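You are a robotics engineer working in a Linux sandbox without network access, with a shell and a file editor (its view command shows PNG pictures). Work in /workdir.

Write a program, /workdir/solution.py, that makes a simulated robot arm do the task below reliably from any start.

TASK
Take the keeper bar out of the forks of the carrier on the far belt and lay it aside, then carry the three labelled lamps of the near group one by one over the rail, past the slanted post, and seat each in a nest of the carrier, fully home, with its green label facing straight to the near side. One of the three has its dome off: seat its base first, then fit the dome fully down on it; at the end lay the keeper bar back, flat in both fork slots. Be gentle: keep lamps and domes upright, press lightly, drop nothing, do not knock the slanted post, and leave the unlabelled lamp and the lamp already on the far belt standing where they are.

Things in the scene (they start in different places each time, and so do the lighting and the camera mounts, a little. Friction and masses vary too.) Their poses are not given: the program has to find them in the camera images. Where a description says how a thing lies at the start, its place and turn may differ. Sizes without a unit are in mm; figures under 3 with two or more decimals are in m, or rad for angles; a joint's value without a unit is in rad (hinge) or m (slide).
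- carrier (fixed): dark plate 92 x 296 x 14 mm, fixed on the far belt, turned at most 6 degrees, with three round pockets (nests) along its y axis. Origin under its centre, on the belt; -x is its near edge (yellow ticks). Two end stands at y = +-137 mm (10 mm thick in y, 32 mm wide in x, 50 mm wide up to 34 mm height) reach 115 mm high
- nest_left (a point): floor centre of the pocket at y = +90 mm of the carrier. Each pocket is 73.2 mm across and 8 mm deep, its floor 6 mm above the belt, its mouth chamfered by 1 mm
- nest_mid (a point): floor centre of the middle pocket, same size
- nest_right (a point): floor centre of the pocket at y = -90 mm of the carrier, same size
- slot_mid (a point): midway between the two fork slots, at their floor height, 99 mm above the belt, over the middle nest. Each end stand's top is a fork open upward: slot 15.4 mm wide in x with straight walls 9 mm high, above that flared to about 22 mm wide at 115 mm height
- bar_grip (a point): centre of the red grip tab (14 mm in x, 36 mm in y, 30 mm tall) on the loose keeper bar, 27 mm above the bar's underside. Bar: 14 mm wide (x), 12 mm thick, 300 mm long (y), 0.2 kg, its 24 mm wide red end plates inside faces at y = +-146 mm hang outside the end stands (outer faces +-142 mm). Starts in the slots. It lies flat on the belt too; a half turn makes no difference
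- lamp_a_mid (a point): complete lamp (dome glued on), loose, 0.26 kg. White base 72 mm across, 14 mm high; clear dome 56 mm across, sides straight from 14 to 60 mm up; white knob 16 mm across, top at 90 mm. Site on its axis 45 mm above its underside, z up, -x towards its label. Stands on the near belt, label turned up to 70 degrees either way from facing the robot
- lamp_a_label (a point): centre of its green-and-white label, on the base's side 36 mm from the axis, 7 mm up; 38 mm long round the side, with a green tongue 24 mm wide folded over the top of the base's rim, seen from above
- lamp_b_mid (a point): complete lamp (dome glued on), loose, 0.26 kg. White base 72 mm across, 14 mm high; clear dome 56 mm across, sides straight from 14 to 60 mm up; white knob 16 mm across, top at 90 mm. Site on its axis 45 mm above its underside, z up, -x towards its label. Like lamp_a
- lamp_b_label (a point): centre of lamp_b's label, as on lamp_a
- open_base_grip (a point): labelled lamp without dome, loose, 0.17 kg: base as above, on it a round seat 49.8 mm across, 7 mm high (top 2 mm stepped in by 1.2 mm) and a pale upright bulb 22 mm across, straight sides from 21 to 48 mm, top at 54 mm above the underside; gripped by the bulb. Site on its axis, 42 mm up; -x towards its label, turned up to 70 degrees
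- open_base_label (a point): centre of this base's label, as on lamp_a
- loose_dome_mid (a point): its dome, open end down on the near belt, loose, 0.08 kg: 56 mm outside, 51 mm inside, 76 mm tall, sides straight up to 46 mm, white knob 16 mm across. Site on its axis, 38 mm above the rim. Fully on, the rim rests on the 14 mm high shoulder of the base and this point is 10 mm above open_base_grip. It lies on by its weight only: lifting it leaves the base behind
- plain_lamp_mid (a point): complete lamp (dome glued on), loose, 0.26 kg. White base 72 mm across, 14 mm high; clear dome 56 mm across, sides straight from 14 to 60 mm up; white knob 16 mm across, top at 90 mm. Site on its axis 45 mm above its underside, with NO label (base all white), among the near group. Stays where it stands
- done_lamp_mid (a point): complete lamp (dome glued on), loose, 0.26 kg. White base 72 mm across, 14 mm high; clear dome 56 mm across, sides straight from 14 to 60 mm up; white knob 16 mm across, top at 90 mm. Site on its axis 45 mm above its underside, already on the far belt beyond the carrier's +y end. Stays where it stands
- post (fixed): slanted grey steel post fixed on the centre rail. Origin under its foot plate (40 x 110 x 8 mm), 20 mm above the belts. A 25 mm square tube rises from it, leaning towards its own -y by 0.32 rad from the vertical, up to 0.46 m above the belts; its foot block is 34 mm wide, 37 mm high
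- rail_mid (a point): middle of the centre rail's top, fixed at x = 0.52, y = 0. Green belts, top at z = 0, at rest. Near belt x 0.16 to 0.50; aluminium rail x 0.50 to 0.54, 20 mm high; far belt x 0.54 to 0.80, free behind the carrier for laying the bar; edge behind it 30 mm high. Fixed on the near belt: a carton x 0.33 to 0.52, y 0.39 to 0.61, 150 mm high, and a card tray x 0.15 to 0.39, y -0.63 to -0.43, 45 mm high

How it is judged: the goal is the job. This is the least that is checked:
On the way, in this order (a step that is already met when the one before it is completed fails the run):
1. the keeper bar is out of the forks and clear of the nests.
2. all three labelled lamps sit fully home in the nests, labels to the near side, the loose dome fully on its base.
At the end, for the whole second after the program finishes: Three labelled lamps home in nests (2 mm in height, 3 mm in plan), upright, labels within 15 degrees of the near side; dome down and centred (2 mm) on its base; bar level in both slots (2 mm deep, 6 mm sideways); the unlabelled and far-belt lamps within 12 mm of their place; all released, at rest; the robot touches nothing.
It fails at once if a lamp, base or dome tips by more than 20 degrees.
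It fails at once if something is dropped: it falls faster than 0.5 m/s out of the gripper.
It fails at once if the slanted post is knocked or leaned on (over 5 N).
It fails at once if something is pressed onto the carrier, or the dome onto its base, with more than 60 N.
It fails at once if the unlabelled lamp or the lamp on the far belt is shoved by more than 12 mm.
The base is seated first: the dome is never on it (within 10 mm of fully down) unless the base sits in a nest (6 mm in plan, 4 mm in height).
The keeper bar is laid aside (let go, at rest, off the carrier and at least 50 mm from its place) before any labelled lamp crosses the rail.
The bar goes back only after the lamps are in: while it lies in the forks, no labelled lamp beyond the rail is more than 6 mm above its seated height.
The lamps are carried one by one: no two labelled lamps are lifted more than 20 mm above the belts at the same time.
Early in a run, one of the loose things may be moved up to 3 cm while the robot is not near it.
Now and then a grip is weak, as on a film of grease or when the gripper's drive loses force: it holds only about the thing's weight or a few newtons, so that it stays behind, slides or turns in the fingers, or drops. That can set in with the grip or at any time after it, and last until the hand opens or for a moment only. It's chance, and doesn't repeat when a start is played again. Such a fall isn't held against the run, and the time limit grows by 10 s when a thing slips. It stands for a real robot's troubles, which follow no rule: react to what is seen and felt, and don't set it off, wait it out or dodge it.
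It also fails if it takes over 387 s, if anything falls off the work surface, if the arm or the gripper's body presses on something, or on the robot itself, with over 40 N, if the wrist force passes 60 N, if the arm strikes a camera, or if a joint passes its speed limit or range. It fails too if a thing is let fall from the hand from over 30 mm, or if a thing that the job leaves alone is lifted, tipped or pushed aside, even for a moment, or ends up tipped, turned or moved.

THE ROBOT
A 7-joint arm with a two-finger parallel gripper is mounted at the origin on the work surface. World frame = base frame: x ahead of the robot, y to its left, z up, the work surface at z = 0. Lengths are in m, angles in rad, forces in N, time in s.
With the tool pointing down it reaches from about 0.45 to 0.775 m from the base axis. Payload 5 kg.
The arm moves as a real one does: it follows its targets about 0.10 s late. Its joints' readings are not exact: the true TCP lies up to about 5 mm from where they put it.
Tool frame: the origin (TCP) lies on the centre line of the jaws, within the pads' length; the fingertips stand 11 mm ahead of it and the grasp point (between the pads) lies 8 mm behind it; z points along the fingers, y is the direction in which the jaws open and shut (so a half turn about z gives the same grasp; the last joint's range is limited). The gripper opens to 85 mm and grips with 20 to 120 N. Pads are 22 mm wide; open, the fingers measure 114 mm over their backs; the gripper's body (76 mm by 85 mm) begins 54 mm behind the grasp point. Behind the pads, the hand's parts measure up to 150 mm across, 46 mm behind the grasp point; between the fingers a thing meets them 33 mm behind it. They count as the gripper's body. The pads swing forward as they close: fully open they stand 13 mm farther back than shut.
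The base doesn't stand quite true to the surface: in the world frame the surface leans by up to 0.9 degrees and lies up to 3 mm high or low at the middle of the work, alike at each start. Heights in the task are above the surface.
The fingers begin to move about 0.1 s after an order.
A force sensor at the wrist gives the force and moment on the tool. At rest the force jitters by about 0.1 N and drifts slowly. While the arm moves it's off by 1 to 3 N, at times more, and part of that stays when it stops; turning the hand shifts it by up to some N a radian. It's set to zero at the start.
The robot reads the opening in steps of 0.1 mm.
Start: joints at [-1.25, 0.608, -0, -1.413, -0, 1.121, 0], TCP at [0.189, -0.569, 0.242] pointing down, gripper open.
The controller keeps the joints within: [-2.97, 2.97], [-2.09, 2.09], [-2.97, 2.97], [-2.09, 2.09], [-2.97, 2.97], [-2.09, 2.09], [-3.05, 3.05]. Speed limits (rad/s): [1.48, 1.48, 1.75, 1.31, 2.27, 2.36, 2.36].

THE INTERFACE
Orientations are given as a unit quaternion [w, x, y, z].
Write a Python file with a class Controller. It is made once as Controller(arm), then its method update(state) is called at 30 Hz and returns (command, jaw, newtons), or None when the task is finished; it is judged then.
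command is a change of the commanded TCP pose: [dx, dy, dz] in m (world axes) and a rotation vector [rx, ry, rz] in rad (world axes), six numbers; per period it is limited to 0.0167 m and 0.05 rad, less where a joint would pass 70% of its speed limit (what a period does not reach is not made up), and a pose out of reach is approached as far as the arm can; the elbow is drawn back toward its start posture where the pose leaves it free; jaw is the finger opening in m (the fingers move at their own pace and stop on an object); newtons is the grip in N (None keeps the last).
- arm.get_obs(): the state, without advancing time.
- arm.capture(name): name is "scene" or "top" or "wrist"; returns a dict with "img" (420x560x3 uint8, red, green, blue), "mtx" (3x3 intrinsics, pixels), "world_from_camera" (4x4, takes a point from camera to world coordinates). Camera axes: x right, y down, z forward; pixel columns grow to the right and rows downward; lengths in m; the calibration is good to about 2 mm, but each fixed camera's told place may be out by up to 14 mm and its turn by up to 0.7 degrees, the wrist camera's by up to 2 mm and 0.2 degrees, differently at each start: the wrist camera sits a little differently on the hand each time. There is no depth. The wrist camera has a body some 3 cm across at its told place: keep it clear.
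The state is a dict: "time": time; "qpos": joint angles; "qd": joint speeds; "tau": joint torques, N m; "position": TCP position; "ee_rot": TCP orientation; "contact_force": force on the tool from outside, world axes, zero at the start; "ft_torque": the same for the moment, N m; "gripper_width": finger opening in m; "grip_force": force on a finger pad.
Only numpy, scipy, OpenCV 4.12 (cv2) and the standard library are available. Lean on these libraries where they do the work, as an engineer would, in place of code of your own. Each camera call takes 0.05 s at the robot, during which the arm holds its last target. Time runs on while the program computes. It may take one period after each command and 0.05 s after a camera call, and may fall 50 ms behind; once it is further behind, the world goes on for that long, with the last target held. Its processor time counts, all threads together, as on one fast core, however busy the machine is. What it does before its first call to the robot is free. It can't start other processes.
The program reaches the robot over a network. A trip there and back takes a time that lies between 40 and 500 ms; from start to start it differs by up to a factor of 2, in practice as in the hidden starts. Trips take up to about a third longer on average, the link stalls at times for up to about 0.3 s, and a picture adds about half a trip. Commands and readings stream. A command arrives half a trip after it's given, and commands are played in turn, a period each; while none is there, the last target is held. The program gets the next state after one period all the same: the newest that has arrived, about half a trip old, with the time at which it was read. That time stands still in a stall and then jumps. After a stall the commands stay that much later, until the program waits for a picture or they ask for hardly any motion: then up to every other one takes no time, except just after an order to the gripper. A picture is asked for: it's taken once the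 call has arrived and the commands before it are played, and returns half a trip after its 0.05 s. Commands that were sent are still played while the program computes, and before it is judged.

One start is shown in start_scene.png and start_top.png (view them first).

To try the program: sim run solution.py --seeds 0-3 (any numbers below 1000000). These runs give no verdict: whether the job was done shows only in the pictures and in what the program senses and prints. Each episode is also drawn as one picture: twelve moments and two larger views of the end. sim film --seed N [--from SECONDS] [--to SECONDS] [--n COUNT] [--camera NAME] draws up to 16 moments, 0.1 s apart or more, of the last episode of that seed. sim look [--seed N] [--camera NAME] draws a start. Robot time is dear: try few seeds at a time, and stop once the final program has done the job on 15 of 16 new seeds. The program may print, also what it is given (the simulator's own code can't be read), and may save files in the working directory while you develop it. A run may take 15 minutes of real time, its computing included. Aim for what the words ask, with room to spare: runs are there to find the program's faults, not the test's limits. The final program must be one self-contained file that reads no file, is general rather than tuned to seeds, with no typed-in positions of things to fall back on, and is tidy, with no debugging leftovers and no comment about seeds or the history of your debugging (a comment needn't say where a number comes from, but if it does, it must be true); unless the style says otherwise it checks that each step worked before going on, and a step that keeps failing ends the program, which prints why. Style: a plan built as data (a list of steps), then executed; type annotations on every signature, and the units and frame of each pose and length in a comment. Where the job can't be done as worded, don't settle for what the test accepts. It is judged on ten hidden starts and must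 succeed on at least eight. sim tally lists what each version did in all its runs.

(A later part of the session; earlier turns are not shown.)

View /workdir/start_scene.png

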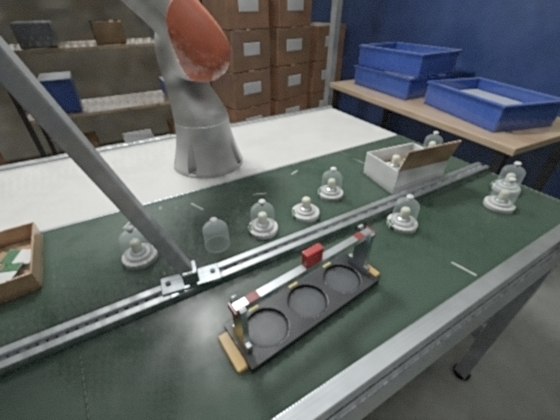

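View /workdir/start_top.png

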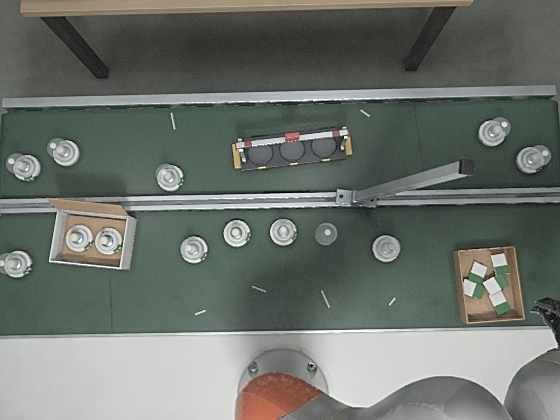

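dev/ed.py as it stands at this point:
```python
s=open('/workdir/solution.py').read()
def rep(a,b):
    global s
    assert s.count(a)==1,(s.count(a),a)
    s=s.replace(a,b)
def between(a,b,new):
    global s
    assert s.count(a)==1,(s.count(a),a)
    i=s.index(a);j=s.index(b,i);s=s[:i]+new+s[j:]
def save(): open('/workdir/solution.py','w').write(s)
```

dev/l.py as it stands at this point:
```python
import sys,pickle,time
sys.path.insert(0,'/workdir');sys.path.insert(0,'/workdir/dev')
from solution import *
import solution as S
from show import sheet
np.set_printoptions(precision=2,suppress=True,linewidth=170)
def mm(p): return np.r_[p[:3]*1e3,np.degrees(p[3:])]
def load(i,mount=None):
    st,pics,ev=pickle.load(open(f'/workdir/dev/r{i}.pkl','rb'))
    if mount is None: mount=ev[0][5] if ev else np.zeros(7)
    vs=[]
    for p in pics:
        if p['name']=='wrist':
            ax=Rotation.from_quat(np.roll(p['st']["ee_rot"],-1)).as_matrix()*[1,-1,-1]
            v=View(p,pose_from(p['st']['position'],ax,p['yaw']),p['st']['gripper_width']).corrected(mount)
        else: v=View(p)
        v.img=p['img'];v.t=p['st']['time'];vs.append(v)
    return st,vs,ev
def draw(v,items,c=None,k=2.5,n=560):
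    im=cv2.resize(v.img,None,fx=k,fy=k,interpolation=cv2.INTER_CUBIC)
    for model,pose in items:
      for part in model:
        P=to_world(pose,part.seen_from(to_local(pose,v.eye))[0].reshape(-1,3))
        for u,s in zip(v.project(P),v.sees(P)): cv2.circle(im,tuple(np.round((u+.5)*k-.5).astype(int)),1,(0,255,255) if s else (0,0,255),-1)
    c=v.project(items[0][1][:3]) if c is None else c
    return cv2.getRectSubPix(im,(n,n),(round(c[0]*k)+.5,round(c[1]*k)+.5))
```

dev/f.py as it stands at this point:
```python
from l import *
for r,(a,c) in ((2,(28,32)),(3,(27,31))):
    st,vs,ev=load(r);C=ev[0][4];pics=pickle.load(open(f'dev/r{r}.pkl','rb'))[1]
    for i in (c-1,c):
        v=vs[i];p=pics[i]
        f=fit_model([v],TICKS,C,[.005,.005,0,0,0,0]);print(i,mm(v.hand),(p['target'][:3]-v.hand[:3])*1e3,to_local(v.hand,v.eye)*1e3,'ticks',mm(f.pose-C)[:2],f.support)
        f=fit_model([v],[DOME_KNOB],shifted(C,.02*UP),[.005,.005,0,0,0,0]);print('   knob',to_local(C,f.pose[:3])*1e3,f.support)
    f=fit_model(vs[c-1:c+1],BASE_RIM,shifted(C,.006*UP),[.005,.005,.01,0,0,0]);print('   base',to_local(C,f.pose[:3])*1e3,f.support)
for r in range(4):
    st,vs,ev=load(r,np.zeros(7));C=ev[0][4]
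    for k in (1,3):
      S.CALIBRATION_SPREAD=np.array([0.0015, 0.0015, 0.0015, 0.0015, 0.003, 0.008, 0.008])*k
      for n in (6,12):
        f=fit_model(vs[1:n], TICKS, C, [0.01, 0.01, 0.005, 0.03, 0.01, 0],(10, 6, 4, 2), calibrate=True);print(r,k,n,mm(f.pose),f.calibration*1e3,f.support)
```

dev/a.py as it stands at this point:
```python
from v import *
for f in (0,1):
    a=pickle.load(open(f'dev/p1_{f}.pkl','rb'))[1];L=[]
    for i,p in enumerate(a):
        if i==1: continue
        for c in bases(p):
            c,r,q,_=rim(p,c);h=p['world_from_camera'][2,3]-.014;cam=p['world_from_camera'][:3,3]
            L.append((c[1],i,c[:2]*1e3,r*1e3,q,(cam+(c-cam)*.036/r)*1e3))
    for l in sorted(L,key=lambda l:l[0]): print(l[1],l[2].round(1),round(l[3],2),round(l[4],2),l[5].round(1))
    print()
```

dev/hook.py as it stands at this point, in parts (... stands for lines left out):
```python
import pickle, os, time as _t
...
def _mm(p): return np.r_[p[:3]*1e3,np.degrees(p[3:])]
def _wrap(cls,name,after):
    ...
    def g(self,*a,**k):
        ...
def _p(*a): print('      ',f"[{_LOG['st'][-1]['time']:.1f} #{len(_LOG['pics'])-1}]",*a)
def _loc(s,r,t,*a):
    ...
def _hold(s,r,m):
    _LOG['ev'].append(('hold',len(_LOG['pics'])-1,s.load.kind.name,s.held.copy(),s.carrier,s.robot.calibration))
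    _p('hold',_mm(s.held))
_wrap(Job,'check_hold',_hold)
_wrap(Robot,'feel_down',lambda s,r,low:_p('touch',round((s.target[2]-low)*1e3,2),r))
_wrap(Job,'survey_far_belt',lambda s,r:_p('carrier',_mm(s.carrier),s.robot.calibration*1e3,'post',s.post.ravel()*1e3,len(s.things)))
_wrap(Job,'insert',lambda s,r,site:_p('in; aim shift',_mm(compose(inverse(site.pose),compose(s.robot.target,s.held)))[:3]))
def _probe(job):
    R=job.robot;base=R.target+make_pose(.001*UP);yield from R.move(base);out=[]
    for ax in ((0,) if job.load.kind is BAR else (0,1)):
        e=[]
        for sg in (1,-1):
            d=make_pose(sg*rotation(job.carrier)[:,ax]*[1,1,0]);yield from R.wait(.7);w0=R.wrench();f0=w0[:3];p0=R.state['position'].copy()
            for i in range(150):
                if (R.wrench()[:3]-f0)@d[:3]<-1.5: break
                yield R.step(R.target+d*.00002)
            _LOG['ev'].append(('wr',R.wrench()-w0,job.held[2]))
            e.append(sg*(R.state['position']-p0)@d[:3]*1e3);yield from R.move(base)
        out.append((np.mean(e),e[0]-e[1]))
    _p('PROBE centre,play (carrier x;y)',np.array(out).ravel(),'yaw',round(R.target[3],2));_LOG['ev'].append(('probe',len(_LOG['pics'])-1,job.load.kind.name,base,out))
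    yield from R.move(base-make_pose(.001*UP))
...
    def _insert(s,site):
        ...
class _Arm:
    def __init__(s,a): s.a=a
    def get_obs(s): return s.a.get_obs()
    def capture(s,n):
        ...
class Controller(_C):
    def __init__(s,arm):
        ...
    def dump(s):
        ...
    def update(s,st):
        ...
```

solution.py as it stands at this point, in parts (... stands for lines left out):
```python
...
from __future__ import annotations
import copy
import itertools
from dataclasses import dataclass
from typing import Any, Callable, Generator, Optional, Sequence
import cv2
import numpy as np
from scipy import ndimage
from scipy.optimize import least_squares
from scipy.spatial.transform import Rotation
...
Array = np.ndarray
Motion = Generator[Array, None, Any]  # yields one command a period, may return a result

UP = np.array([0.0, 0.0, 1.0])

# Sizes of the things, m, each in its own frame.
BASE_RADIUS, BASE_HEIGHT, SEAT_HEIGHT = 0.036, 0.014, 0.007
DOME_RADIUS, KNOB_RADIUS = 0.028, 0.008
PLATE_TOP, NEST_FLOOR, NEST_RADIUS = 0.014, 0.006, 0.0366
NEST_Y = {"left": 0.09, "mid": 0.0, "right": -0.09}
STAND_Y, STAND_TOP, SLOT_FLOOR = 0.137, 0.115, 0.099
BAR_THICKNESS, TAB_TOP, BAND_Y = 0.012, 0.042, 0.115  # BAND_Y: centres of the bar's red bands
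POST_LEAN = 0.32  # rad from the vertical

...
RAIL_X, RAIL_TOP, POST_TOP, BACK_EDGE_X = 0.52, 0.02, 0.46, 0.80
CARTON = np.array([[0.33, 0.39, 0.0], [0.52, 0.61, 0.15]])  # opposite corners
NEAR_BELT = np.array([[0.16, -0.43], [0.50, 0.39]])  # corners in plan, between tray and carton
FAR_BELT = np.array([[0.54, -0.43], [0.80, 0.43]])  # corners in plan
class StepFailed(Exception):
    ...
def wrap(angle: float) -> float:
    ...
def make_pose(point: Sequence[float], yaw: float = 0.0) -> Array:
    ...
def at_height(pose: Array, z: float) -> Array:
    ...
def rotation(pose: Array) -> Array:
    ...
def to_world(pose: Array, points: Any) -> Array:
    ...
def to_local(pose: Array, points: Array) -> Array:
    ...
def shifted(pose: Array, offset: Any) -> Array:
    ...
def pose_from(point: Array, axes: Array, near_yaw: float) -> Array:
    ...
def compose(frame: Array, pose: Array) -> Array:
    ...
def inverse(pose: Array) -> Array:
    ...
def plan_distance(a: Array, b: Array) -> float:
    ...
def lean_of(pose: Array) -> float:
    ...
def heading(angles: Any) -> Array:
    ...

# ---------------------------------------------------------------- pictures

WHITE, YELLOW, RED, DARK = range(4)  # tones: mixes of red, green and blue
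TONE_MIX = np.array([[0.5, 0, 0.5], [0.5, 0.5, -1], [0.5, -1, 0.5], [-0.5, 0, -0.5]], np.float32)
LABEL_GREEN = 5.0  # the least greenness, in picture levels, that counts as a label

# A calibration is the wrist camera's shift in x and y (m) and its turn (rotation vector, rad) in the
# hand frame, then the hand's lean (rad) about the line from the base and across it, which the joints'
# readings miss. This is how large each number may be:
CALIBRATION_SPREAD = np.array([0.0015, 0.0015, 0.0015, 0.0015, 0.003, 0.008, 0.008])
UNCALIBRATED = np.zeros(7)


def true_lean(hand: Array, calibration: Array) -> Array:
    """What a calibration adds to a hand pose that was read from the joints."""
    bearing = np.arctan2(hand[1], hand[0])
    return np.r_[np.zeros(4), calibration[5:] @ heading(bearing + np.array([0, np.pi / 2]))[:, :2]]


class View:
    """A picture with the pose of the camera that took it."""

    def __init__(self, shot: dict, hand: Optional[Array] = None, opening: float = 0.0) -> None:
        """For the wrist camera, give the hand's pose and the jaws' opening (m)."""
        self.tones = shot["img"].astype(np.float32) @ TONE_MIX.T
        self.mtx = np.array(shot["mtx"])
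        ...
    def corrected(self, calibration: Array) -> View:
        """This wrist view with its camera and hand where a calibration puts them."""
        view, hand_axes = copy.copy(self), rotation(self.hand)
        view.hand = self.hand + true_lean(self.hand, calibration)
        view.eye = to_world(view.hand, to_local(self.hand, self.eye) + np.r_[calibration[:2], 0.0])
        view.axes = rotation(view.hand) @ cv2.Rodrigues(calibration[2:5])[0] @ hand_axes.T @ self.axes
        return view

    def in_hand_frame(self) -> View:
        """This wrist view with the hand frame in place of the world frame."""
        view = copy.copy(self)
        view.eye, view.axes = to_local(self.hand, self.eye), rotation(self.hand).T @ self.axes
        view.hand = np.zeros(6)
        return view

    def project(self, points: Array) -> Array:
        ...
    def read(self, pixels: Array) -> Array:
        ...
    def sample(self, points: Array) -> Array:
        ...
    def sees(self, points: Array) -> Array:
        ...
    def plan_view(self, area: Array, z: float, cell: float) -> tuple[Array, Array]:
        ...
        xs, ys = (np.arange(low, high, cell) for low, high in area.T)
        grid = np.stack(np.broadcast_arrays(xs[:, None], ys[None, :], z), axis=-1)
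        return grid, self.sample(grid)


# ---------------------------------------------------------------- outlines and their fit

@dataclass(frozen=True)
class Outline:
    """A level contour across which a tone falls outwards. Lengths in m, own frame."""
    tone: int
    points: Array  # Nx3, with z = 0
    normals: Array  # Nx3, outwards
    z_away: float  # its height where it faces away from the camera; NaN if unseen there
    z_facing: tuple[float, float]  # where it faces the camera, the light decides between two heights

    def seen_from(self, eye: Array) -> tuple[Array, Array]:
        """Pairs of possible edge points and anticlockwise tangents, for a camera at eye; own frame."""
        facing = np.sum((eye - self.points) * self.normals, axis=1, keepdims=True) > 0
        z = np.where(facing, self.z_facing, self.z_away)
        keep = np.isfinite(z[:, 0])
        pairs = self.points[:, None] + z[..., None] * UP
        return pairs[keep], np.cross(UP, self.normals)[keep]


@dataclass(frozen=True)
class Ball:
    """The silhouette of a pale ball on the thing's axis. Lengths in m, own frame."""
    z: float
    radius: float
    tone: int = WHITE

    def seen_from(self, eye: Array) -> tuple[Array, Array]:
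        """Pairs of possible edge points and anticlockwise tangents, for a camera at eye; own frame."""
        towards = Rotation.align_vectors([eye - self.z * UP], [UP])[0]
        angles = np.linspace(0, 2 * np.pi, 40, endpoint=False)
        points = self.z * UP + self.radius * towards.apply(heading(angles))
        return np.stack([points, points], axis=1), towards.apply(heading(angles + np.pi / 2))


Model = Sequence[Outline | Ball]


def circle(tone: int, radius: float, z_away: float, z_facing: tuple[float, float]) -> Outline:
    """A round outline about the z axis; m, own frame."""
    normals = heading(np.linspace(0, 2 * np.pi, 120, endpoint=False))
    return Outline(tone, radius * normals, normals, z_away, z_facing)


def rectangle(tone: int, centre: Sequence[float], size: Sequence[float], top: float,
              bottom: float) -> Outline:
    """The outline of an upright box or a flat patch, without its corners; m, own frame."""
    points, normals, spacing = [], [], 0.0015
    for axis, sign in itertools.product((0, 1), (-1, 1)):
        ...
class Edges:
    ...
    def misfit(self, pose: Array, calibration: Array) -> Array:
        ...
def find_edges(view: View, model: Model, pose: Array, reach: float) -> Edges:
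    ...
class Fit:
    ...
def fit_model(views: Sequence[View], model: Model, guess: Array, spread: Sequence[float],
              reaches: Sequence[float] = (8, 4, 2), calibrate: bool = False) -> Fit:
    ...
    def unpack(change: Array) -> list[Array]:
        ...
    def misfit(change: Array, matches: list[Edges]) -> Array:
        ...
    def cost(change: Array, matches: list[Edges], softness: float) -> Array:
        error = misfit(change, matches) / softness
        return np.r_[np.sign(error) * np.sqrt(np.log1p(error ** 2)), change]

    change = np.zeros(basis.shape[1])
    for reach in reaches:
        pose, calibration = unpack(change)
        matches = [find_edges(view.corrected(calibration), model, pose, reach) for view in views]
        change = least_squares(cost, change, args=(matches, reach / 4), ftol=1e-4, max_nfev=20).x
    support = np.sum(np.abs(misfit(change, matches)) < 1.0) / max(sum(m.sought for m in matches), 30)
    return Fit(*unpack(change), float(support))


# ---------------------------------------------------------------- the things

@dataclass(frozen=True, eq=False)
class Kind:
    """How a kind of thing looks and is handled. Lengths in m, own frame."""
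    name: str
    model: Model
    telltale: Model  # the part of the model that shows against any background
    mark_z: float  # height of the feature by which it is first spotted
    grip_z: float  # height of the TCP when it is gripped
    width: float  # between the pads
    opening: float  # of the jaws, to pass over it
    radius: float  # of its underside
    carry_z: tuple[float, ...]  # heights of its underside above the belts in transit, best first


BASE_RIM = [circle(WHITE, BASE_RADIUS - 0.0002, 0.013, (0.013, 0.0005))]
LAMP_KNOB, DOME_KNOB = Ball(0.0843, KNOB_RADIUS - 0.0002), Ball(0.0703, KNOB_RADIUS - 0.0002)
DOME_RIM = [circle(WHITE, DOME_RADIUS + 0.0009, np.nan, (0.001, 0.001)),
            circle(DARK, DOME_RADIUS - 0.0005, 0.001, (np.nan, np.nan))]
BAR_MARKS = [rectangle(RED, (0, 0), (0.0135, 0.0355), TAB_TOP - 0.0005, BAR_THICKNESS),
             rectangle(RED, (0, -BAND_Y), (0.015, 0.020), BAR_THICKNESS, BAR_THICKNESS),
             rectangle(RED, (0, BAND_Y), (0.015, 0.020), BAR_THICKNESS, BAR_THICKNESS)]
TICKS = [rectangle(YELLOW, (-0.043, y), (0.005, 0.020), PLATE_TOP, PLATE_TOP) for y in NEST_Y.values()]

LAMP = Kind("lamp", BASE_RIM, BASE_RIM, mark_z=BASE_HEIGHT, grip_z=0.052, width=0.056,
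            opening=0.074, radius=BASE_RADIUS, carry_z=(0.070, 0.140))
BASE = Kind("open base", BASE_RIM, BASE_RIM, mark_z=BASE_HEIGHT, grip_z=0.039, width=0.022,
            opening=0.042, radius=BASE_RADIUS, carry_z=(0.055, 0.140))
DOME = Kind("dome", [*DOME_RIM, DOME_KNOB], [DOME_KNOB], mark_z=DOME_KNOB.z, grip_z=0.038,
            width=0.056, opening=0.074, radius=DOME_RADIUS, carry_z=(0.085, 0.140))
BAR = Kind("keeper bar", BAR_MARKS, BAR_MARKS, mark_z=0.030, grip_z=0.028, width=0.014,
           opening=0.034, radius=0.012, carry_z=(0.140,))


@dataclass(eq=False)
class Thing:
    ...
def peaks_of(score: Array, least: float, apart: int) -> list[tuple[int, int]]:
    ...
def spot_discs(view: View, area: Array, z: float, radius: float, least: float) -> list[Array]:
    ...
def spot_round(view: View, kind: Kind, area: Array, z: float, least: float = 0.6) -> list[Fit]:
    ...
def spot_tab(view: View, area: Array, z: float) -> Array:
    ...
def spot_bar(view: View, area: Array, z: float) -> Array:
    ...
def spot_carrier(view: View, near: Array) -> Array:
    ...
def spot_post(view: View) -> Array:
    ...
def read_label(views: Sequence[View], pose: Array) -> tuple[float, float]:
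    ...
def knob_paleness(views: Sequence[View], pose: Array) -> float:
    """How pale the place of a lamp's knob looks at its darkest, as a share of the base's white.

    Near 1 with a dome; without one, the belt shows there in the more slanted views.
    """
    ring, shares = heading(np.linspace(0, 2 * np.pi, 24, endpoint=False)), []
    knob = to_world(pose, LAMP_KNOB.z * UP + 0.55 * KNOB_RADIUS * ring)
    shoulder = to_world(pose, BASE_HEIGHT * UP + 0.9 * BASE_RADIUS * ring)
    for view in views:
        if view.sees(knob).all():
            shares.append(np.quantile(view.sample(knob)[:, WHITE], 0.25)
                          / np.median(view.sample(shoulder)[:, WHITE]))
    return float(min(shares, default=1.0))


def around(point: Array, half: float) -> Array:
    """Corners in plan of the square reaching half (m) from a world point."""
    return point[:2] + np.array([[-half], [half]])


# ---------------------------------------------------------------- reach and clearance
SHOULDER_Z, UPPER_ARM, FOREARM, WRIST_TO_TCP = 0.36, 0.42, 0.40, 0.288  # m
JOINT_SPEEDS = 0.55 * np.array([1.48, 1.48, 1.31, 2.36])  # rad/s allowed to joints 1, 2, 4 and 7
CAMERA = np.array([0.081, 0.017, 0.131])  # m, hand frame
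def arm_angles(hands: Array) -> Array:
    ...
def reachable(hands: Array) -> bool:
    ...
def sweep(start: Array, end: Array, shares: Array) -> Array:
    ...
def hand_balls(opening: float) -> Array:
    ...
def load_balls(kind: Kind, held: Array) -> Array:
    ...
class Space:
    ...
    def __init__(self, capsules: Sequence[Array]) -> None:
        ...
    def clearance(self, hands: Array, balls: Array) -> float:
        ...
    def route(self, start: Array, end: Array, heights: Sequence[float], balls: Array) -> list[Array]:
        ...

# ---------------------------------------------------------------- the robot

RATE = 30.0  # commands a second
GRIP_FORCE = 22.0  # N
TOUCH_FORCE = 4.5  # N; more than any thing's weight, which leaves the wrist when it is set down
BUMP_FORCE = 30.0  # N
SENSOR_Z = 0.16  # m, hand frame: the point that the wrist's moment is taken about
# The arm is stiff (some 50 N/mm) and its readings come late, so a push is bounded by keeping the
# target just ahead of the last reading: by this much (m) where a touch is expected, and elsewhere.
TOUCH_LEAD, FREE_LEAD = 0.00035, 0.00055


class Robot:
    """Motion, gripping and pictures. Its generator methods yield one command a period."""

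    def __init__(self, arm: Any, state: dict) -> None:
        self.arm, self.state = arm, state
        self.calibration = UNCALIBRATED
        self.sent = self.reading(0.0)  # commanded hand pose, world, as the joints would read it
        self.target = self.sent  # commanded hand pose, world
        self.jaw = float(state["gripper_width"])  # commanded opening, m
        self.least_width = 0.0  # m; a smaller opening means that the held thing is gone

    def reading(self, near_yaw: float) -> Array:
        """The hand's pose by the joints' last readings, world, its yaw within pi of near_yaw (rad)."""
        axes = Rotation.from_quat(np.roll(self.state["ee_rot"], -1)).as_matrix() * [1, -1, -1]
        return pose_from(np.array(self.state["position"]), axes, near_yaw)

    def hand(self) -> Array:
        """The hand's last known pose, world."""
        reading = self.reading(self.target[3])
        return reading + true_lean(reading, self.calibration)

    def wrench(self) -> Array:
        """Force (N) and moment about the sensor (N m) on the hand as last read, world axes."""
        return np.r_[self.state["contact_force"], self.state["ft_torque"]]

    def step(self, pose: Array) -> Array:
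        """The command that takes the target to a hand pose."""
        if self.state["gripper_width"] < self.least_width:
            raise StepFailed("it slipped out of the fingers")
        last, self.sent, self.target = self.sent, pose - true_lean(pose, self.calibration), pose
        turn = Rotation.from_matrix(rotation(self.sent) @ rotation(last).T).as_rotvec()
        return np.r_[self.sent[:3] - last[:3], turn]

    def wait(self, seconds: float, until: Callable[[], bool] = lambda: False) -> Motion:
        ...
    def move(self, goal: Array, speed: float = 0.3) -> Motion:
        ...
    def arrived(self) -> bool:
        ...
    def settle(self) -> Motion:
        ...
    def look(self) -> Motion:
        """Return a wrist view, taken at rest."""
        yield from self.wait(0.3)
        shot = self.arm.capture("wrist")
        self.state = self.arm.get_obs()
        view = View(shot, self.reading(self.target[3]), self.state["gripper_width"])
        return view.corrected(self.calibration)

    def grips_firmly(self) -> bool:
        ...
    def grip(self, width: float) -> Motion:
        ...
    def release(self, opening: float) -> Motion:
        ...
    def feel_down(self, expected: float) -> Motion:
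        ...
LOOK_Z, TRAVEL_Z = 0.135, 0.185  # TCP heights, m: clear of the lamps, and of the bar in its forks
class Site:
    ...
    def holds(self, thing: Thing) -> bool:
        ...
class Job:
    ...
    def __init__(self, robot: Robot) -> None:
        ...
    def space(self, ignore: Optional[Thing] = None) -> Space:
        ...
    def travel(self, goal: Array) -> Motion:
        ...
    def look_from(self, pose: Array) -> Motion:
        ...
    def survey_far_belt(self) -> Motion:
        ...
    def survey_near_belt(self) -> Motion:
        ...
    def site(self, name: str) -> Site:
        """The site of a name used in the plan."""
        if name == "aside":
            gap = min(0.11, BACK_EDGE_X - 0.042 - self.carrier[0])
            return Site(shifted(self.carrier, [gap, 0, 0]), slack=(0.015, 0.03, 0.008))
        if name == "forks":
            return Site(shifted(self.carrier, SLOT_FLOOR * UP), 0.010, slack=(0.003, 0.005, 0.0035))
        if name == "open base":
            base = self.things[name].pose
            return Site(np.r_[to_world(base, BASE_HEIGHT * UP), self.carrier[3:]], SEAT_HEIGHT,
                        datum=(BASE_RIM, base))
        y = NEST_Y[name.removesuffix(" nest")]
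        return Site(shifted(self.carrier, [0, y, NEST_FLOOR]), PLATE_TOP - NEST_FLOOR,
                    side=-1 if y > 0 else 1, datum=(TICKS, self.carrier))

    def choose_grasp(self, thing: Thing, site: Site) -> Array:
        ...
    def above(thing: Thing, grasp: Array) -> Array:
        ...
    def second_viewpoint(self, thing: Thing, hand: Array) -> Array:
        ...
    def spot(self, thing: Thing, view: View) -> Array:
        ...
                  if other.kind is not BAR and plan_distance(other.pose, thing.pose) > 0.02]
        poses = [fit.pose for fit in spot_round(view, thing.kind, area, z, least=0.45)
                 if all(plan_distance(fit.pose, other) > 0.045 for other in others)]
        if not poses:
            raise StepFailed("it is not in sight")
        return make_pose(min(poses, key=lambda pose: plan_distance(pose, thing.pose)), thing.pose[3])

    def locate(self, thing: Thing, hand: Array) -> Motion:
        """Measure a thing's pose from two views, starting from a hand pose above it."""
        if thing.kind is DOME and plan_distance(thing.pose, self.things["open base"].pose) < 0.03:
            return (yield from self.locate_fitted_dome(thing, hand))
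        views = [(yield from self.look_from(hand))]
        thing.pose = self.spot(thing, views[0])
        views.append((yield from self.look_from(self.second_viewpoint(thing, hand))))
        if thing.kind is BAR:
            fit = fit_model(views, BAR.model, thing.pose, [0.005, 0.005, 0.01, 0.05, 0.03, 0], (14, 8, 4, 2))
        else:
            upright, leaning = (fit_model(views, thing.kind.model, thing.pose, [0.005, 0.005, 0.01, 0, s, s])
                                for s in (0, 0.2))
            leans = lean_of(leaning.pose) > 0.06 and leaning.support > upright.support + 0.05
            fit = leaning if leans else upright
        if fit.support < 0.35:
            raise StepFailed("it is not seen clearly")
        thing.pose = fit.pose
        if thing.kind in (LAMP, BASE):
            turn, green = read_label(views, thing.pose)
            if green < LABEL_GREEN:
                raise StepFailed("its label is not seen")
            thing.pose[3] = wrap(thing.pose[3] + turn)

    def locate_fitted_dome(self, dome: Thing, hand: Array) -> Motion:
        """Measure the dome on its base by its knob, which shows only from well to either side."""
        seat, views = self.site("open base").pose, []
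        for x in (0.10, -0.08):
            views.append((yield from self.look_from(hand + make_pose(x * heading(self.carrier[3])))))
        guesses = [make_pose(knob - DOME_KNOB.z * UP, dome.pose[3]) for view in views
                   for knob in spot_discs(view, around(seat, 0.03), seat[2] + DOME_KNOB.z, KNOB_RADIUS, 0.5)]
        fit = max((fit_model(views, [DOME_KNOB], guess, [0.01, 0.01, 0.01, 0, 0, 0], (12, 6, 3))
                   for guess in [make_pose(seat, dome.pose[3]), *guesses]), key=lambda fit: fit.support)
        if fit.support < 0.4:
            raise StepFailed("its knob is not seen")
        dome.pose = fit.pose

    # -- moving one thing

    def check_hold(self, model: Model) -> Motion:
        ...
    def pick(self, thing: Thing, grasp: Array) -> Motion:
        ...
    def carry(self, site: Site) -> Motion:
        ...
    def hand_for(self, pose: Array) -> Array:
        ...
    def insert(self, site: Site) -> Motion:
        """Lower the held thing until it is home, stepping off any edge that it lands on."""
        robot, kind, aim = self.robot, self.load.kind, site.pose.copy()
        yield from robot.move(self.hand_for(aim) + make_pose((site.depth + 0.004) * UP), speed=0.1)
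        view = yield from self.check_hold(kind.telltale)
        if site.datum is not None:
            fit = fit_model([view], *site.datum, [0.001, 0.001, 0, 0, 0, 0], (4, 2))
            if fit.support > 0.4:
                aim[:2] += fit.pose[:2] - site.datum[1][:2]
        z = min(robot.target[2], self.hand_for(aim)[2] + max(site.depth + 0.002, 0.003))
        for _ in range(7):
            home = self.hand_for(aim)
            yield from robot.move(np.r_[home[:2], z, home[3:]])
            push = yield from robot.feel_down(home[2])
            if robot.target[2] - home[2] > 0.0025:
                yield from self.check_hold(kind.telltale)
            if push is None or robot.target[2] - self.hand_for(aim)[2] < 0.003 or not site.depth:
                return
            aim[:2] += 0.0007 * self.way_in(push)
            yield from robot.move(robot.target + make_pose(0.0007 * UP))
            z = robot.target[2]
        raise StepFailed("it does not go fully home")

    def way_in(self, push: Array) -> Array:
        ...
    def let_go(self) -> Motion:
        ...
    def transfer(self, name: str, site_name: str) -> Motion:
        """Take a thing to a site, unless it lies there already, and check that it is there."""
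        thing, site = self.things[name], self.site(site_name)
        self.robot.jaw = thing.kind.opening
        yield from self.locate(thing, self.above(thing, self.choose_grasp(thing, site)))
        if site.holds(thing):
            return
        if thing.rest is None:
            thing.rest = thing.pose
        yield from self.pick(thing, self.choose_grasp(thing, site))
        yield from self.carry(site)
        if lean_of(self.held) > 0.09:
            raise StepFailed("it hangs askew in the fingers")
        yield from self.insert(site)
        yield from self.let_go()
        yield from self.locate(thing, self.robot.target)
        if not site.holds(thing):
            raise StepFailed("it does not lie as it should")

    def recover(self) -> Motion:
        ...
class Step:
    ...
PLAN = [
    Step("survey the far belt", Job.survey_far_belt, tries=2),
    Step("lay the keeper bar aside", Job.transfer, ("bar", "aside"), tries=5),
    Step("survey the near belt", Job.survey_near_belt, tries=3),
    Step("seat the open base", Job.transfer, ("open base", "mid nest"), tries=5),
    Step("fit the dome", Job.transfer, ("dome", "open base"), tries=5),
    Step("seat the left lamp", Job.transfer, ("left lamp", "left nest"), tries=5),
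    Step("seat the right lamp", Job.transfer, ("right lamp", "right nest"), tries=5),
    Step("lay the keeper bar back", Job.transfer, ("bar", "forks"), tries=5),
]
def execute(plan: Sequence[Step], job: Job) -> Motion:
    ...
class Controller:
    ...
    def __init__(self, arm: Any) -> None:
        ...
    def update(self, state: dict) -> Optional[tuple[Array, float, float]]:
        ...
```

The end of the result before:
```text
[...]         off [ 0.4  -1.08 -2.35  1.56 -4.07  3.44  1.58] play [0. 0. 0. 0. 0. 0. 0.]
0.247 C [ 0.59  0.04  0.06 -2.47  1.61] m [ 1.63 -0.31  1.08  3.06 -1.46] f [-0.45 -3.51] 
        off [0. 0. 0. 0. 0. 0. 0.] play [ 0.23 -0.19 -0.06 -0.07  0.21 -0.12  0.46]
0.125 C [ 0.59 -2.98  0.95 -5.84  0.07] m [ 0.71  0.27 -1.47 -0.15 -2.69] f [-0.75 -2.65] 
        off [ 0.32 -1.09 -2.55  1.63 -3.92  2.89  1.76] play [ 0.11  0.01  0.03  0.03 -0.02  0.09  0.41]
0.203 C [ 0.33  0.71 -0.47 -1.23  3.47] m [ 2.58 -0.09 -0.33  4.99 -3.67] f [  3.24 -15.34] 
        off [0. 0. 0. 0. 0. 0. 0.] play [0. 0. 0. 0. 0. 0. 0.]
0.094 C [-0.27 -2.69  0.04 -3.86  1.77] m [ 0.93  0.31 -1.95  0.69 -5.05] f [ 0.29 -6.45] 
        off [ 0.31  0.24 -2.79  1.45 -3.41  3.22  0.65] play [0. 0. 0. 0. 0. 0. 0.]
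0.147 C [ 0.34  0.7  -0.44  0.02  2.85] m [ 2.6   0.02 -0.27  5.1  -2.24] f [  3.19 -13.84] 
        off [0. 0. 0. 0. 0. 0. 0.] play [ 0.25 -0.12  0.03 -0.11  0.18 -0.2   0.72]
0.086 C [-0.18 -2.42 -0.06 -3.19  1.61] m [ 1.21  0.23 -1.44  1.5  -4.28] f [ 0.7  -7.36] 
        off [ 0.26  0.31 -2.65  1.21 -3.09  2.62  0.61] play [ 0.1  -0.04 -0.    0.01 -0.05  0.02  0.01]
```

```bash
cd /workdir/dev; python3 - <<'E'
from ed import *
between("@dataclass(frozen=True)\nclass Ball","def circle(",'''@dataclass(frozen=True)
class Spheroid:
    """The silhouette of a pale, squashed ball on the thing's axis. Lengths in m, own frame."""
    z: float  # of its centre
    radius: float
    half_height: float
    lowest: float = 0.0  # the height at which it is cut off
    tone: int = WHITE

    def seen_from(self, eye: Array) -> tuple[Array, Array]:
        """Pairs of possible edge points and anticlockwise tangents, for a camera at eye; own frame."""
        size = np.array([self.radius, self.radius, self.half_height])
        sight = (eye - self.z * UP) / size
        axes, inset = Rotation.align_vectors([sight], [UP])[0], 1 / np.linalg.norm(sight)
        ring = heading(np.arange(0, 2 * np.pi, 0.0014 / self.radius))
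        points = self.z * UP + size * axes.apply(inset * UP + np.sqrt(1 - inset ** 2) * ring)
        keep = points[:, 2] > self.lowest
        return np.stack([points, points], axis=1)[keep], size * axes.apply(np.cross(UP, ring))[keep]


Model = Sequence[Outline | Spheroid]


''')
rep("LAMP_KNOB, DOME_KNOB = Ball(0.0843, KNOB_RADIUS - 0.0002), Ball(0.0703, KNOB_RADIUS - 0.0002)","LAMP_KNOB, DOME_KNOB = Spheroid(0.0843, .008,.006), Spheroid(0.0703, .008,.006)")
save()
E
cd ..; cat > dev/f.py <<'E'
from l import *
def model(z): return [circle(WHITE,z[0],np.nan,(.001,.001)),circle(DARK,z[1],.001,(np.nan,np.nan)),Spheroid(z[2],z[3],z[4]),Spheroid(z[5],z[6],z[7],z[5])]
z=np.array([28.9,27.5,70.3,8,6,46,28,17])*1e-3
sets=[]
for r in (2,3):
    st,vs,ev=load(r)
    for e in ev:
        if e[0]=='hold' and e[2]=='dome' and e[1] in ((28,),(27,39,34))[r-2]: sets.append([[vs[e[1]].in_hand_frame()],e[3]])
        if e[0]=='loc' and e[2]=='dome' and e[1]<40: sets.append([vs[e[1]-1:e[1]+1],e[3].copy()])
for it in range(6):
    for s in sets: f=fit_model(s[0],model(z)[2*(s[1][0]>.55):],s[1],[.003,.003,.005,0,0,0],(5,3,2));s[1]=f.pose;s[2:]=[f.support]
    A=[];b=[]
    for si,s in enumerate(sets):
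        for v in s[0]:
            for k in range(2*(s[1][0]>.55),4):
                e=find_edges(v,[model(z)[k]],s[1],3)
                if not len(e.points): continue
                def m(zz,p):
                    P=v.project(to_world(p,model(zz)[k].seen_from(to_local(p,v.eye))[0][:,0]));j=np.linalg.norm(P[None]-e.pixels[:,None],axis=2).argmin(1);return np.sum((P[j]-e.pixels)*e.normals,1)
                r0=m(z,s[1]);J=np.zeros((len(r0),8+3*len(sets)))
                for j in range(8): J[:,j]=(m(z+np.eye(8)[j]*1e-6,s[1])-r0)*1e3
                for j in range(3): J[:,8+3*si+j]=(m(z,s[1]+np.eye(6)[j]*1e-6)-r0)*1e3
                ok=abs(J).max(1)<10;A.append(J[ok]);b.append(r0[ok])
    A=np.vstack(A);b=np.concatenate(b);A[:,5]=0;A[:,6]=0
    x=least_squares(lambda x:np.r_[A@x+b,x*.1],np.zeros(A.shape[1]),loss='cauchy',f_scale=.5).x;z+=x[:8]*1e-3;print(z*1e3)
    for si,s in enumerate(sets): s[1][:3]+=x[8+3*si:11+3*si]*1e-3
for s in sets: print(mm(s[1]),s[2])
sheet([draw(v,[(model(z),s[1])],v.project(to_world(s[1],.03*UP)),3.5 if len(s[0])>1 else 2,420) for s in sets for v in s[0]][:16],c=4)
E
python3 dev/f.py
```

View /workdir/m.png

```text
[28.31 27.61 71.55  7.65  6.96 46.   28.   17.59]
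[28.31 27.61 72.72  7.59  4.83 46.   28.   17.6 ]
[28.29 27.6  73.3   7.64  2.93 46.   28.   17.4 ]
[28.29 27.59 73.41  7.61  2.18 46.   28.   17.42]
[28.28 27.6  73.41  7.62  2.16 46.   28.   17.46]
[28.29 27.6  73.4   7.62  2.03 46.   28.   17.4 ]
[416.7  -95.94   0.58   0.     0.     0.  ] 0.86328125
[  0.06   0.08 -38.74 -90.     0.     0.  ] 0.8398058252427184
[626.47 -36.51  19.47   1.47   0.     0.  ] 0.8980582524271845
[ 398.16 -141.35   -1.23    0.      0.      0.  ] 0.9317738791423001
[  0.22   0.11 -38.57 -90.     0.     0.  ] 0.6698113207547169
[669.19  15.22  16.42  -4.37   0.     0.  ] 0.9577464788732394
[669.22  15.24  16.39  -4.37   0.     0.  ] 0.9248826291079812
[ -0.85  -0.01 -44.93 -90.     0.     0.  ] 0.7546296296296297
[ 398.53 -140.13   -1.3    -0.      0.      0.  ] 0.9337231968810916
[  0.18   0.16 -38.55 -90.     0.     0.  ] 0.6650943396226415
```

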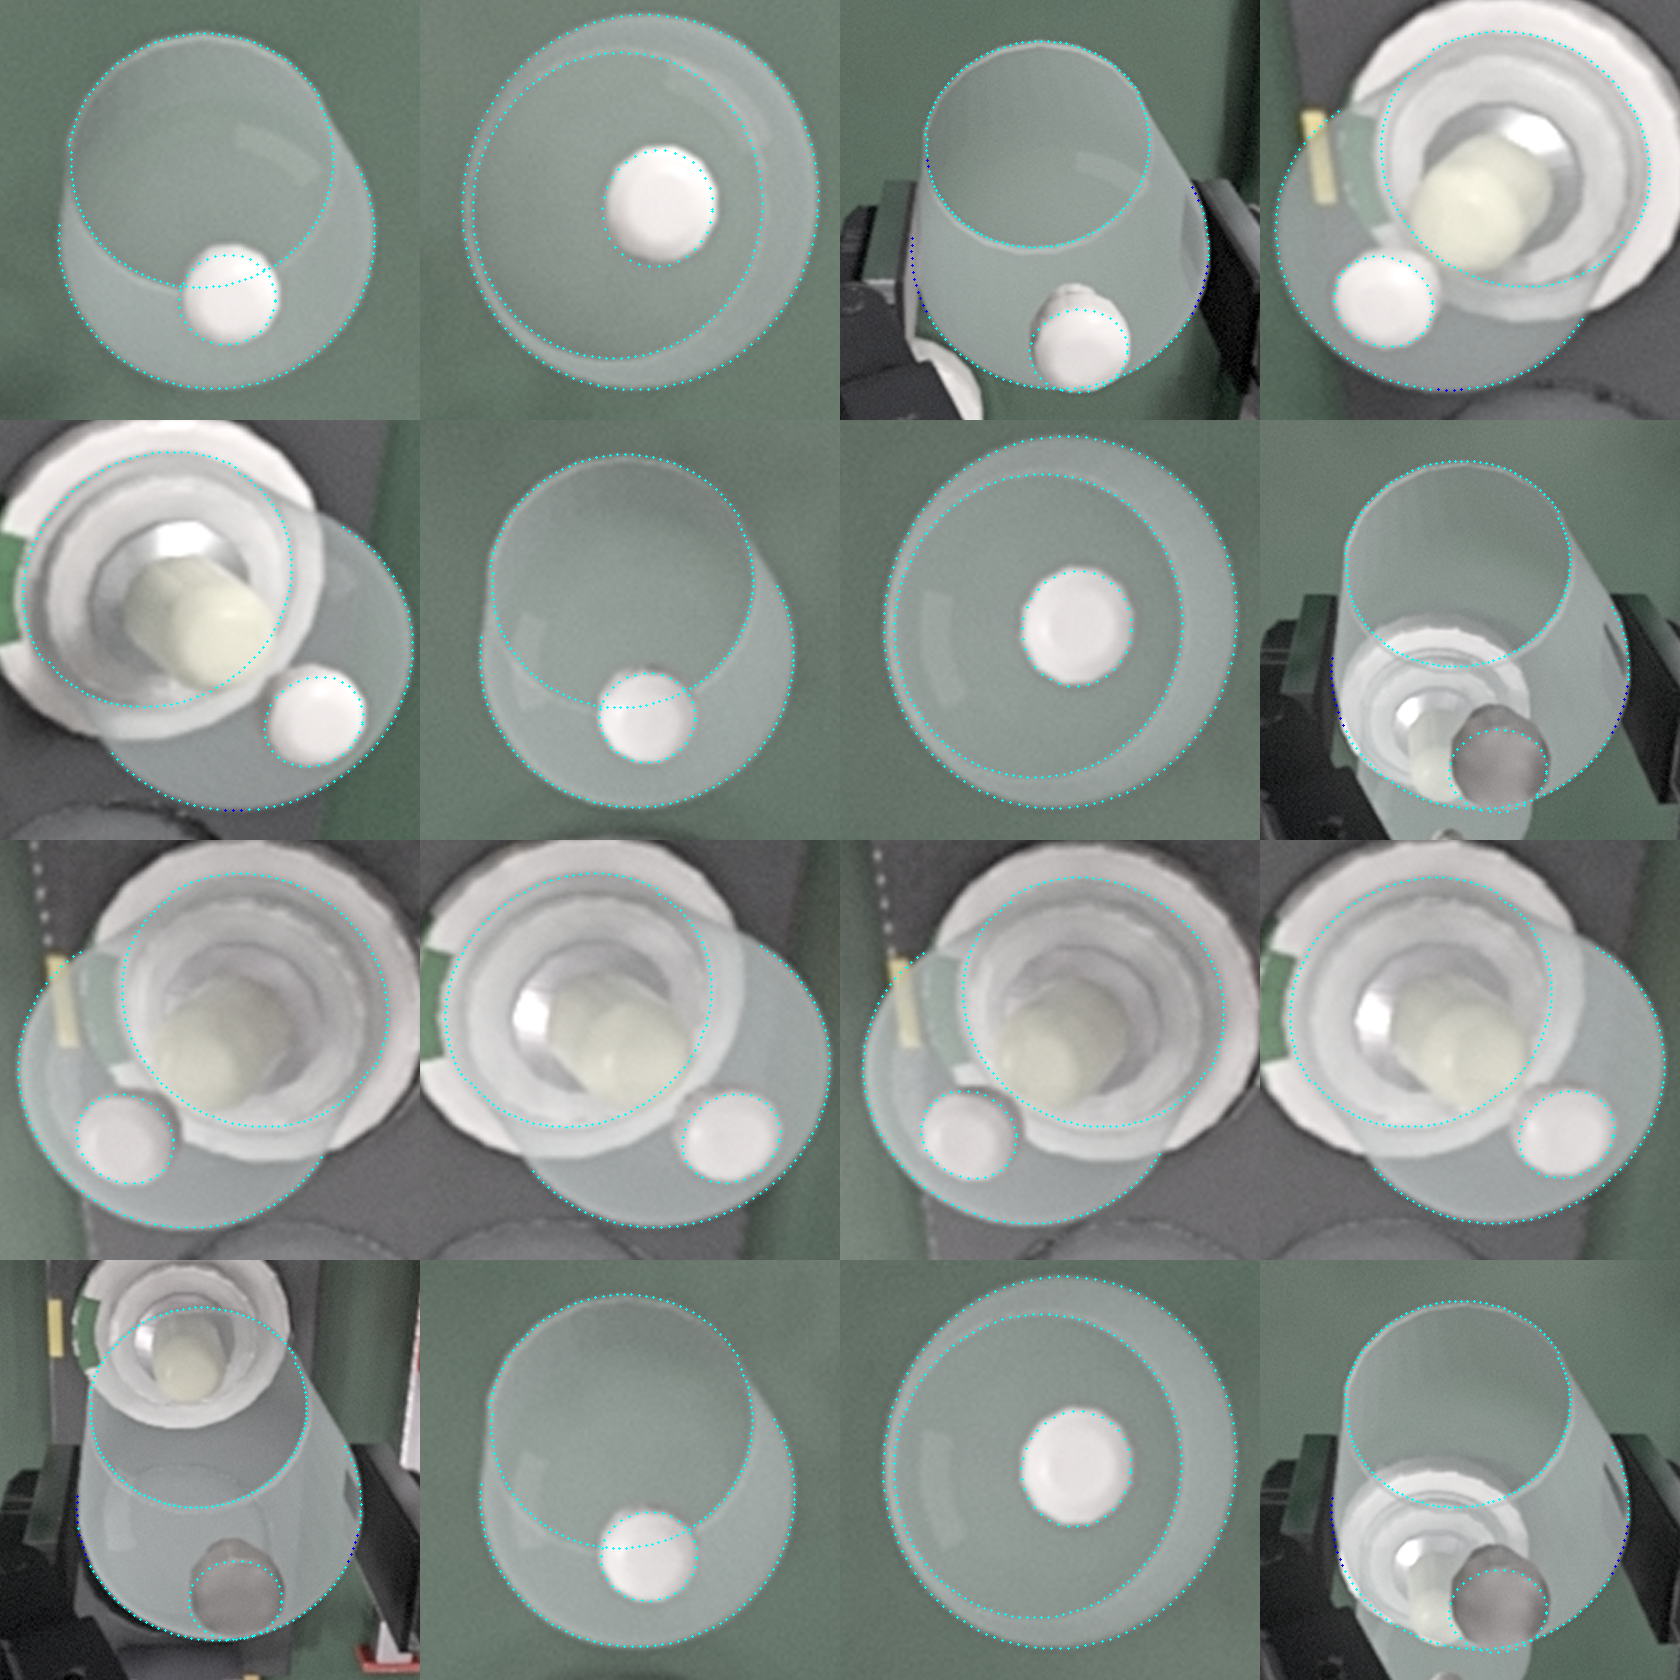

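```bash
cd /workdir/dev; python3 - <<'E'
from ed import *
between("# A calibration is the wrist","class View:",'''# A calibration is the wrist camera's shift in x and y (m) and its turn (rotation vector, rad), both in
# the hand frame. This is how large each number may be:
CALIBRATION_SPREAD = np.array([0.002, 0.002, 0.002, 0.003, 0.003])
UNCALIBRATED = np.zeros(5)


''')
between('''        """This wrist view with its camera and hand where''',"        return view\n\n    def in_hand",'''        """This wrist view with its camera where a calibration puts it."""
        view, hand_axes = copy.copy(self), rotation(self.hand)
        view.eye = self.eye + hand_axes[:, :2] @ calibration[:2]
        view.axes = cv2.Rodrigues(hand_axes @ calibration[2:])[0] @ self.axes
''')
between("        self.sent = self.reading(0.0)","        self.jaw = float",'''        self.target = hand_pose(state, 0.0)  # commanded hand pose, world
''')
between("    def reading(self","    def wrench(",'''    def hand(self) -> Array:
        """The hand's pose as last read, world."""
        return hand_pose(self.state, self.target[3])

''')
rep("class Robot:",'''def hand_pose(state: dict, near_yaw: float) -> Array:
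    """The hand's world pose in a state, its yaw within pi of near_yaw (rad)."""
    axes = Rotation.from_quat(np.roll(state["ee_rot"], -1)).as_matrix() * [1, -1, -1]
    return pose_from(np.array(state["position"]), axes, near_yaw)


class Robot:''')
between("        last, self.sent, self.target","    def wait(",'''        last, self.target = self.target, pose
        turn = Rotation.from_matrix(rotation(pose) @ rotation(last).T).as_rotvec()
        return np.r_[pose[:3] - last[:3], turn]

''')
rep('''        view = View(shot, self.reading(self.target[3]), self.state["gripper_width"])
        return view.corrected(self.calibration)''','''        return View(shot, self.hand(), self.state["gripper_width"]).corrected(self.calibration)''')
between("LAMP_KNOB, DOME_KNOB =","BAR_MARKS = [",'''DOME_RIM = [circle(WHITE, DOME_RADIUS + 0.0003, np.nan, (0.001, 0.001)),
            circle(DARK, DOME_RADIUS - 0.0004, 0.001, (np.nan, np.nan))]
DOME_TOP = [Cap(0.046, DOME_RADIUS, 0.0174), Cap(KNOB_Z, KNOB_RADIUS - 0.0003, 0.002)]
''')
between("@dataclass(frozen=True)\nclass Spheroid","    tone: int = WHITE",'''@dataclass(frozen=True)
class Cap:
    """The silhouette of a pale half ellipsoid on the thing's axis. Lengths in m, own frame."""
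    z: float  # of its flat side
    radius: float
    height: float
''')
rep("self.half_height","self.height");rep("> self.lowest","> self.z");rep("Outline | Spheroid","Outline | Cap")
rep("DOME_RADIUS, KNOB_RADIUS = 0.028, 0.008","DOME_RADIUS, KNOB_RADIUS, KNOB_Z = 0.028, 0.008, 0.0734  # KNOB_Z: the knob's widest, above the rim")
rep("[*DOME_RIM, DOME_KNOB], [DOME_KNOB], mark_z=DOME_KNOB.z","DOME_RIM + DOME_TOP, DOME_TOP, mark_z=KNOB_Z")
rep("LAMP_KNOB.z * UP","(BASE_HEIGHT + KNOB_Z) * UP")
rep("(-0.043, y)","(-0.0435, y)");rep("SENSOR_Z = 0.16 ","SENSOR_Z = 0.187 ")
rep("0.010, slack=(0.003, 0.005, 0.0035))","0.010, slack=(0.003, 0.005, 0.0035),\n                        datum=(TICKS, self.carrier))")
between("    def locate(","    def pick(",'''    def locate(self, thing: Thing, hand: Array) -> Motion:
        """Measure a thing's pose from two views, starting from a hand pose above it."""
        kind, views = thing.kind, []
        if kind is DOME and plan_distance(thing.pose, self.things["open base"].pose) < 0.03:
            for x in (0.085, -0.065):  # on its base, the glass shows only from well to either side
                views.append((yield from self.look_from(hand + make_pose(x * heading(self.carrier[3])))))
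            base = self.things["open base"]
            base.pose = refit(views, BASE_RIM, base.pose, [0.002, 0.002, 0.002, 0, 0, 0])
            fit = fit_resting(views, DOME_TOP, perches(self.site("open base").pose))
        else:
            views.append((yield from self.look_from(hand)))
            thing.pose = self.spot(thing, views[0])
            views.append((yield from self.look_from(self.second_viewpoint(thing, hand))))
            fit = fit_bar(views, thing.pose) if kind is BAR else fit_resting(views, kind.model, [thing.pose])
        if fit.support < 0.35:
            raise StepFailed("it is not seen clearly")
        thing.pose = fit.pose
        if kind in (LAMP, BASE):
            turn, green = read_label(views, thing.pose)
            if green < LABEL_GREEN:
                raise StepFailed("its label is not seen")
            thing.pose[3] = wrap(thing.pose[3] + turn)
        if thing.pose[0] > RAIL_X:  # the same views of both cancel the arm's own error
            self.carrier = refit(views, TICKS, self.carrier, [0.002, 0.002, 0.001, 0, 0, 0])

    # -- moving one thing

    def check_hold(self, model: Model) -> Motion:
        """Measure the held thing's pose in the hand by a model of it, and return the view."""
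        view = yield from self.robot.look()
        self.held = fit_held(view, model, self.held, precise=model not in (DOME_TOP, BAR_MARKS))
        return view

''')
rep("precise=model not in (DOME_TOP, BAR_MARKS)","precise=model is BASE_RIM or model is DOME.model")
rep("def around(",'''def refit(views: Sequence[View], model: Model, pose: Array, spread: Sequence[float]) -> Array:
    """A nearly known world pose refined on fresh views, or unchanged if they do not show it."""
    fit = fit_model(views, model, pose, spread, (6, 4, 2))
    return fit.pose if fit.support > 0.4 else pose


def fit_resting(views: Sequence[View], model: Model, guesses: Sequence[Array]) -> Fit:
    """Fit a round thing that stands upright near the first of guesses, or else leans near any."""
    upright = fit_model(views, model, guesses[0], [0.005, 0.005, 0.01, 0, 0, 0])
    if upright.support > 0.85:
        return upright
    leaning = max((fit_model(views, model, guess, [0.005, 0.005, 0.01, 0, 0.2, 0.2]) for guess in guesses),
                  key=lambda fit: fit.support)
    return leaning if lean_of(leaning.pose) > 0.06 and leaning.support > upright.support + 0.1 else upright


def perches(seat: Array) -> list[Array]:
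    """The world pose of a dome that is home on a seat, and of domes that hang on its edge."""
    outwards = heading(np.linspace(0, 2 * np.pi, 6, endpoint=False))
    return [seat] + [seat + np.r_[0.006 * out + 0.004 * UP, 0, -0.14 * out[1], 0.14 * out[0]]
                     for out in outwards]


def fit_bar(views: Sequence[View], guess: Array) -> Fit:
    """Fit the bar near a world pose, or at another height on the first view's line of sight."""
    sight = guess[:3] + BAR.mark_z * UP - views[0].eye
    fits = []
    for z in (guess[2], *np.linspace(0, STAND_TOP, 6)):
        start = guess + make_pose(sight * (z - guess[2]) / sight[2])
        fits.append(fit_model(views, BAR_MARKS, start, [0.005, 0.005, 0.01, 0.05, 0.03, 0], (14, 8, 4, 2)))
        if fits[-1].support > 0.6:
            break
    return max(fits, key=lambda fit: fit.support)


def fit_held(view: View, model: Model, held: Array, precise: bool) -> Array:
    """A held thing's pose (hand frame), given the last one: it may have slid down or swung since.

    If it has done neither, a precise model still refines its place in plan.
    """
    views = [view.in_hand_frame()]
    stayed = fit_model(views, model, held, [0.001 if precise else 0.0, 0.001, 0, 0, 0, 0], (4, 2))
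    if stayed.support < 0.75:
        starts = [held + [swing * held[2], 0, -slide, 0, 0, swing]
                  for swing in ((0, 0.1, -0.1, 0.2, -0.2) if precise else (0,))
                  for slide in np.arange(0, 0.021, 0.004)]
        spread = [0.001 if precise else 0.0, 0.001, 0.003, 0, 0, 0]
        moved = max((fit_model(views, model, start, spread, (4, 2)) for start in starts),
                    key=lambda fit: fit.support - 0.7 * abs(fit.pose[5] - held[5]))
        if moved.support > max(stayed.support + 0.2, 0.45):
            return moved.pose
    return stayed.pose if stayed.support > 0.4 and precise else held


def around(''')
between("            fit = fit_model([view], *site.datum","        z = min(robot.target[2]",'''            model, pose = site.datum
            aim[:2] += refit([view], model, pose, [0.0015, 0.0015, 0, 0, 0, 0])[:2] - pose[:2]
''')
between("        thing, site = self.things[name], self.site(site_name)","        if thing.rest is None",'''        thing = self.things[name]
        self.robot.jaw = thing.kind.opening
        yield from self.locate(thing, self.above(thing, self.choose_grasp(thing, self.site(site_name))))
        site = self.site(site_name)
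        if site.holds(thing):
            return
''')
rep("        if not site.holds(thing):","        if not self.site(site_name).holds(thing):")
save()
h=open('hook.py').read().replace("def _probe(job):","PLAN[0]=Step(PLAN[0].title,Job.survey_far_belt,tries=PLAN[0].tries)\ndef _probe(job):");open('hook.py','w').write(h)
E
cd ..; cat > dev/f.py <<'E'
from l import *
K={k.name:k for k in (LAMP,BASE,DOME,BAR)}
for r in eval(sys.argv[1]):
    st,vs,ev=load(r);held=None
    for e in ev:
        if e[0]=='loc': held=None
        if e[0]=='hold':
            k=K[e[2]];m=k.telltale
            if held is None: held=np.r_[0,0,-k.grip_z,e[3][3],0,0];m=k.model
            t=time.process_time();pr=m is BASE_RIM or m is DOME.model
            s0=fit_model([vs[e[1]].in_hand_frame()],m,held,[.001*pr,.001,0,0,0,0],(4,2)).support
            held=fit_held(vs[e[1]],m,held,pr);print(r,e[1],e[2],mm(held),round(s0,2),round(time.process_time()-t,2))
E
python3 dev/f.py 1,2,3
```

```text
1 8 keeper bar [  0.   0. -28. -90.   0.   0.] 0.07 0.04
1 9 keeper bar [  0.   0. -28. -90.   0.   0.] 0.07 0.04
1 19 open base [  0.12  -0.13 -45.57 -90.     0.     0.  ] 0.59 0.27
1 20 open base [ -0.06  -0.25 -45.57 -90.     0.     0.  ] 0.88 0.01
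1 21 open base [ -0.06  -0.12 -45.57 -90.     0.     0.  ] 0.79 0.01
1 22 open base [ -0.34  -0.16 -45.57 -90.     0.     0.  ] 0.86 0.01
1 23 open base [ -0.69  -0.14 -45.57 -90.     0.     0.  ] 0.88 0.01
1 24 open base [ -0.34  -0.21 -45.57 -90.     0.     0.  ] 0.86 0.01
1 25 open base [ -0.59  -0.17 -45.57 -90.     0.     0.  ] 0.89 0.01
1 26 open base [ -1.03  -0.12 -45.57 -90.     0.     0.  ] 0.91 0.01
1 27 open base [ -0.71  -0.17 -45.57 -90.     0.     0.  ] 0.89 0.01
1 28 open base [ -1.04  -0.06 -45.57 -90.     0.     0.  ] 0.88 0.01
Traceback (most recent call last):
  File "/workdir/dev/f.py", line 4, in <module>
    st,vs,ev=load(r);held=None
             ~~~~^^^
  File "/workdir/dev/l.py", line 15, in load
    v=View(p,pose_from(p['st']['position'],ax,p['yaw']),p['st']['gripper_width']).corrected(mount)
  File "/workdir/solution.py", line 147, in corrected
    view.axes = cv2.Rodrigues(hand_axes @ calibration[2:])[0] @ self.axes
                              ~~~~~~~~~~^~~~~~~~~~~~~~~~~
ValueError: matmul: Input operand 1 has a mismatch in its core dimension 0, with gufunc signature (n?,k),(k,m?)->(n?,m?) (size 5 is different from 3)
```

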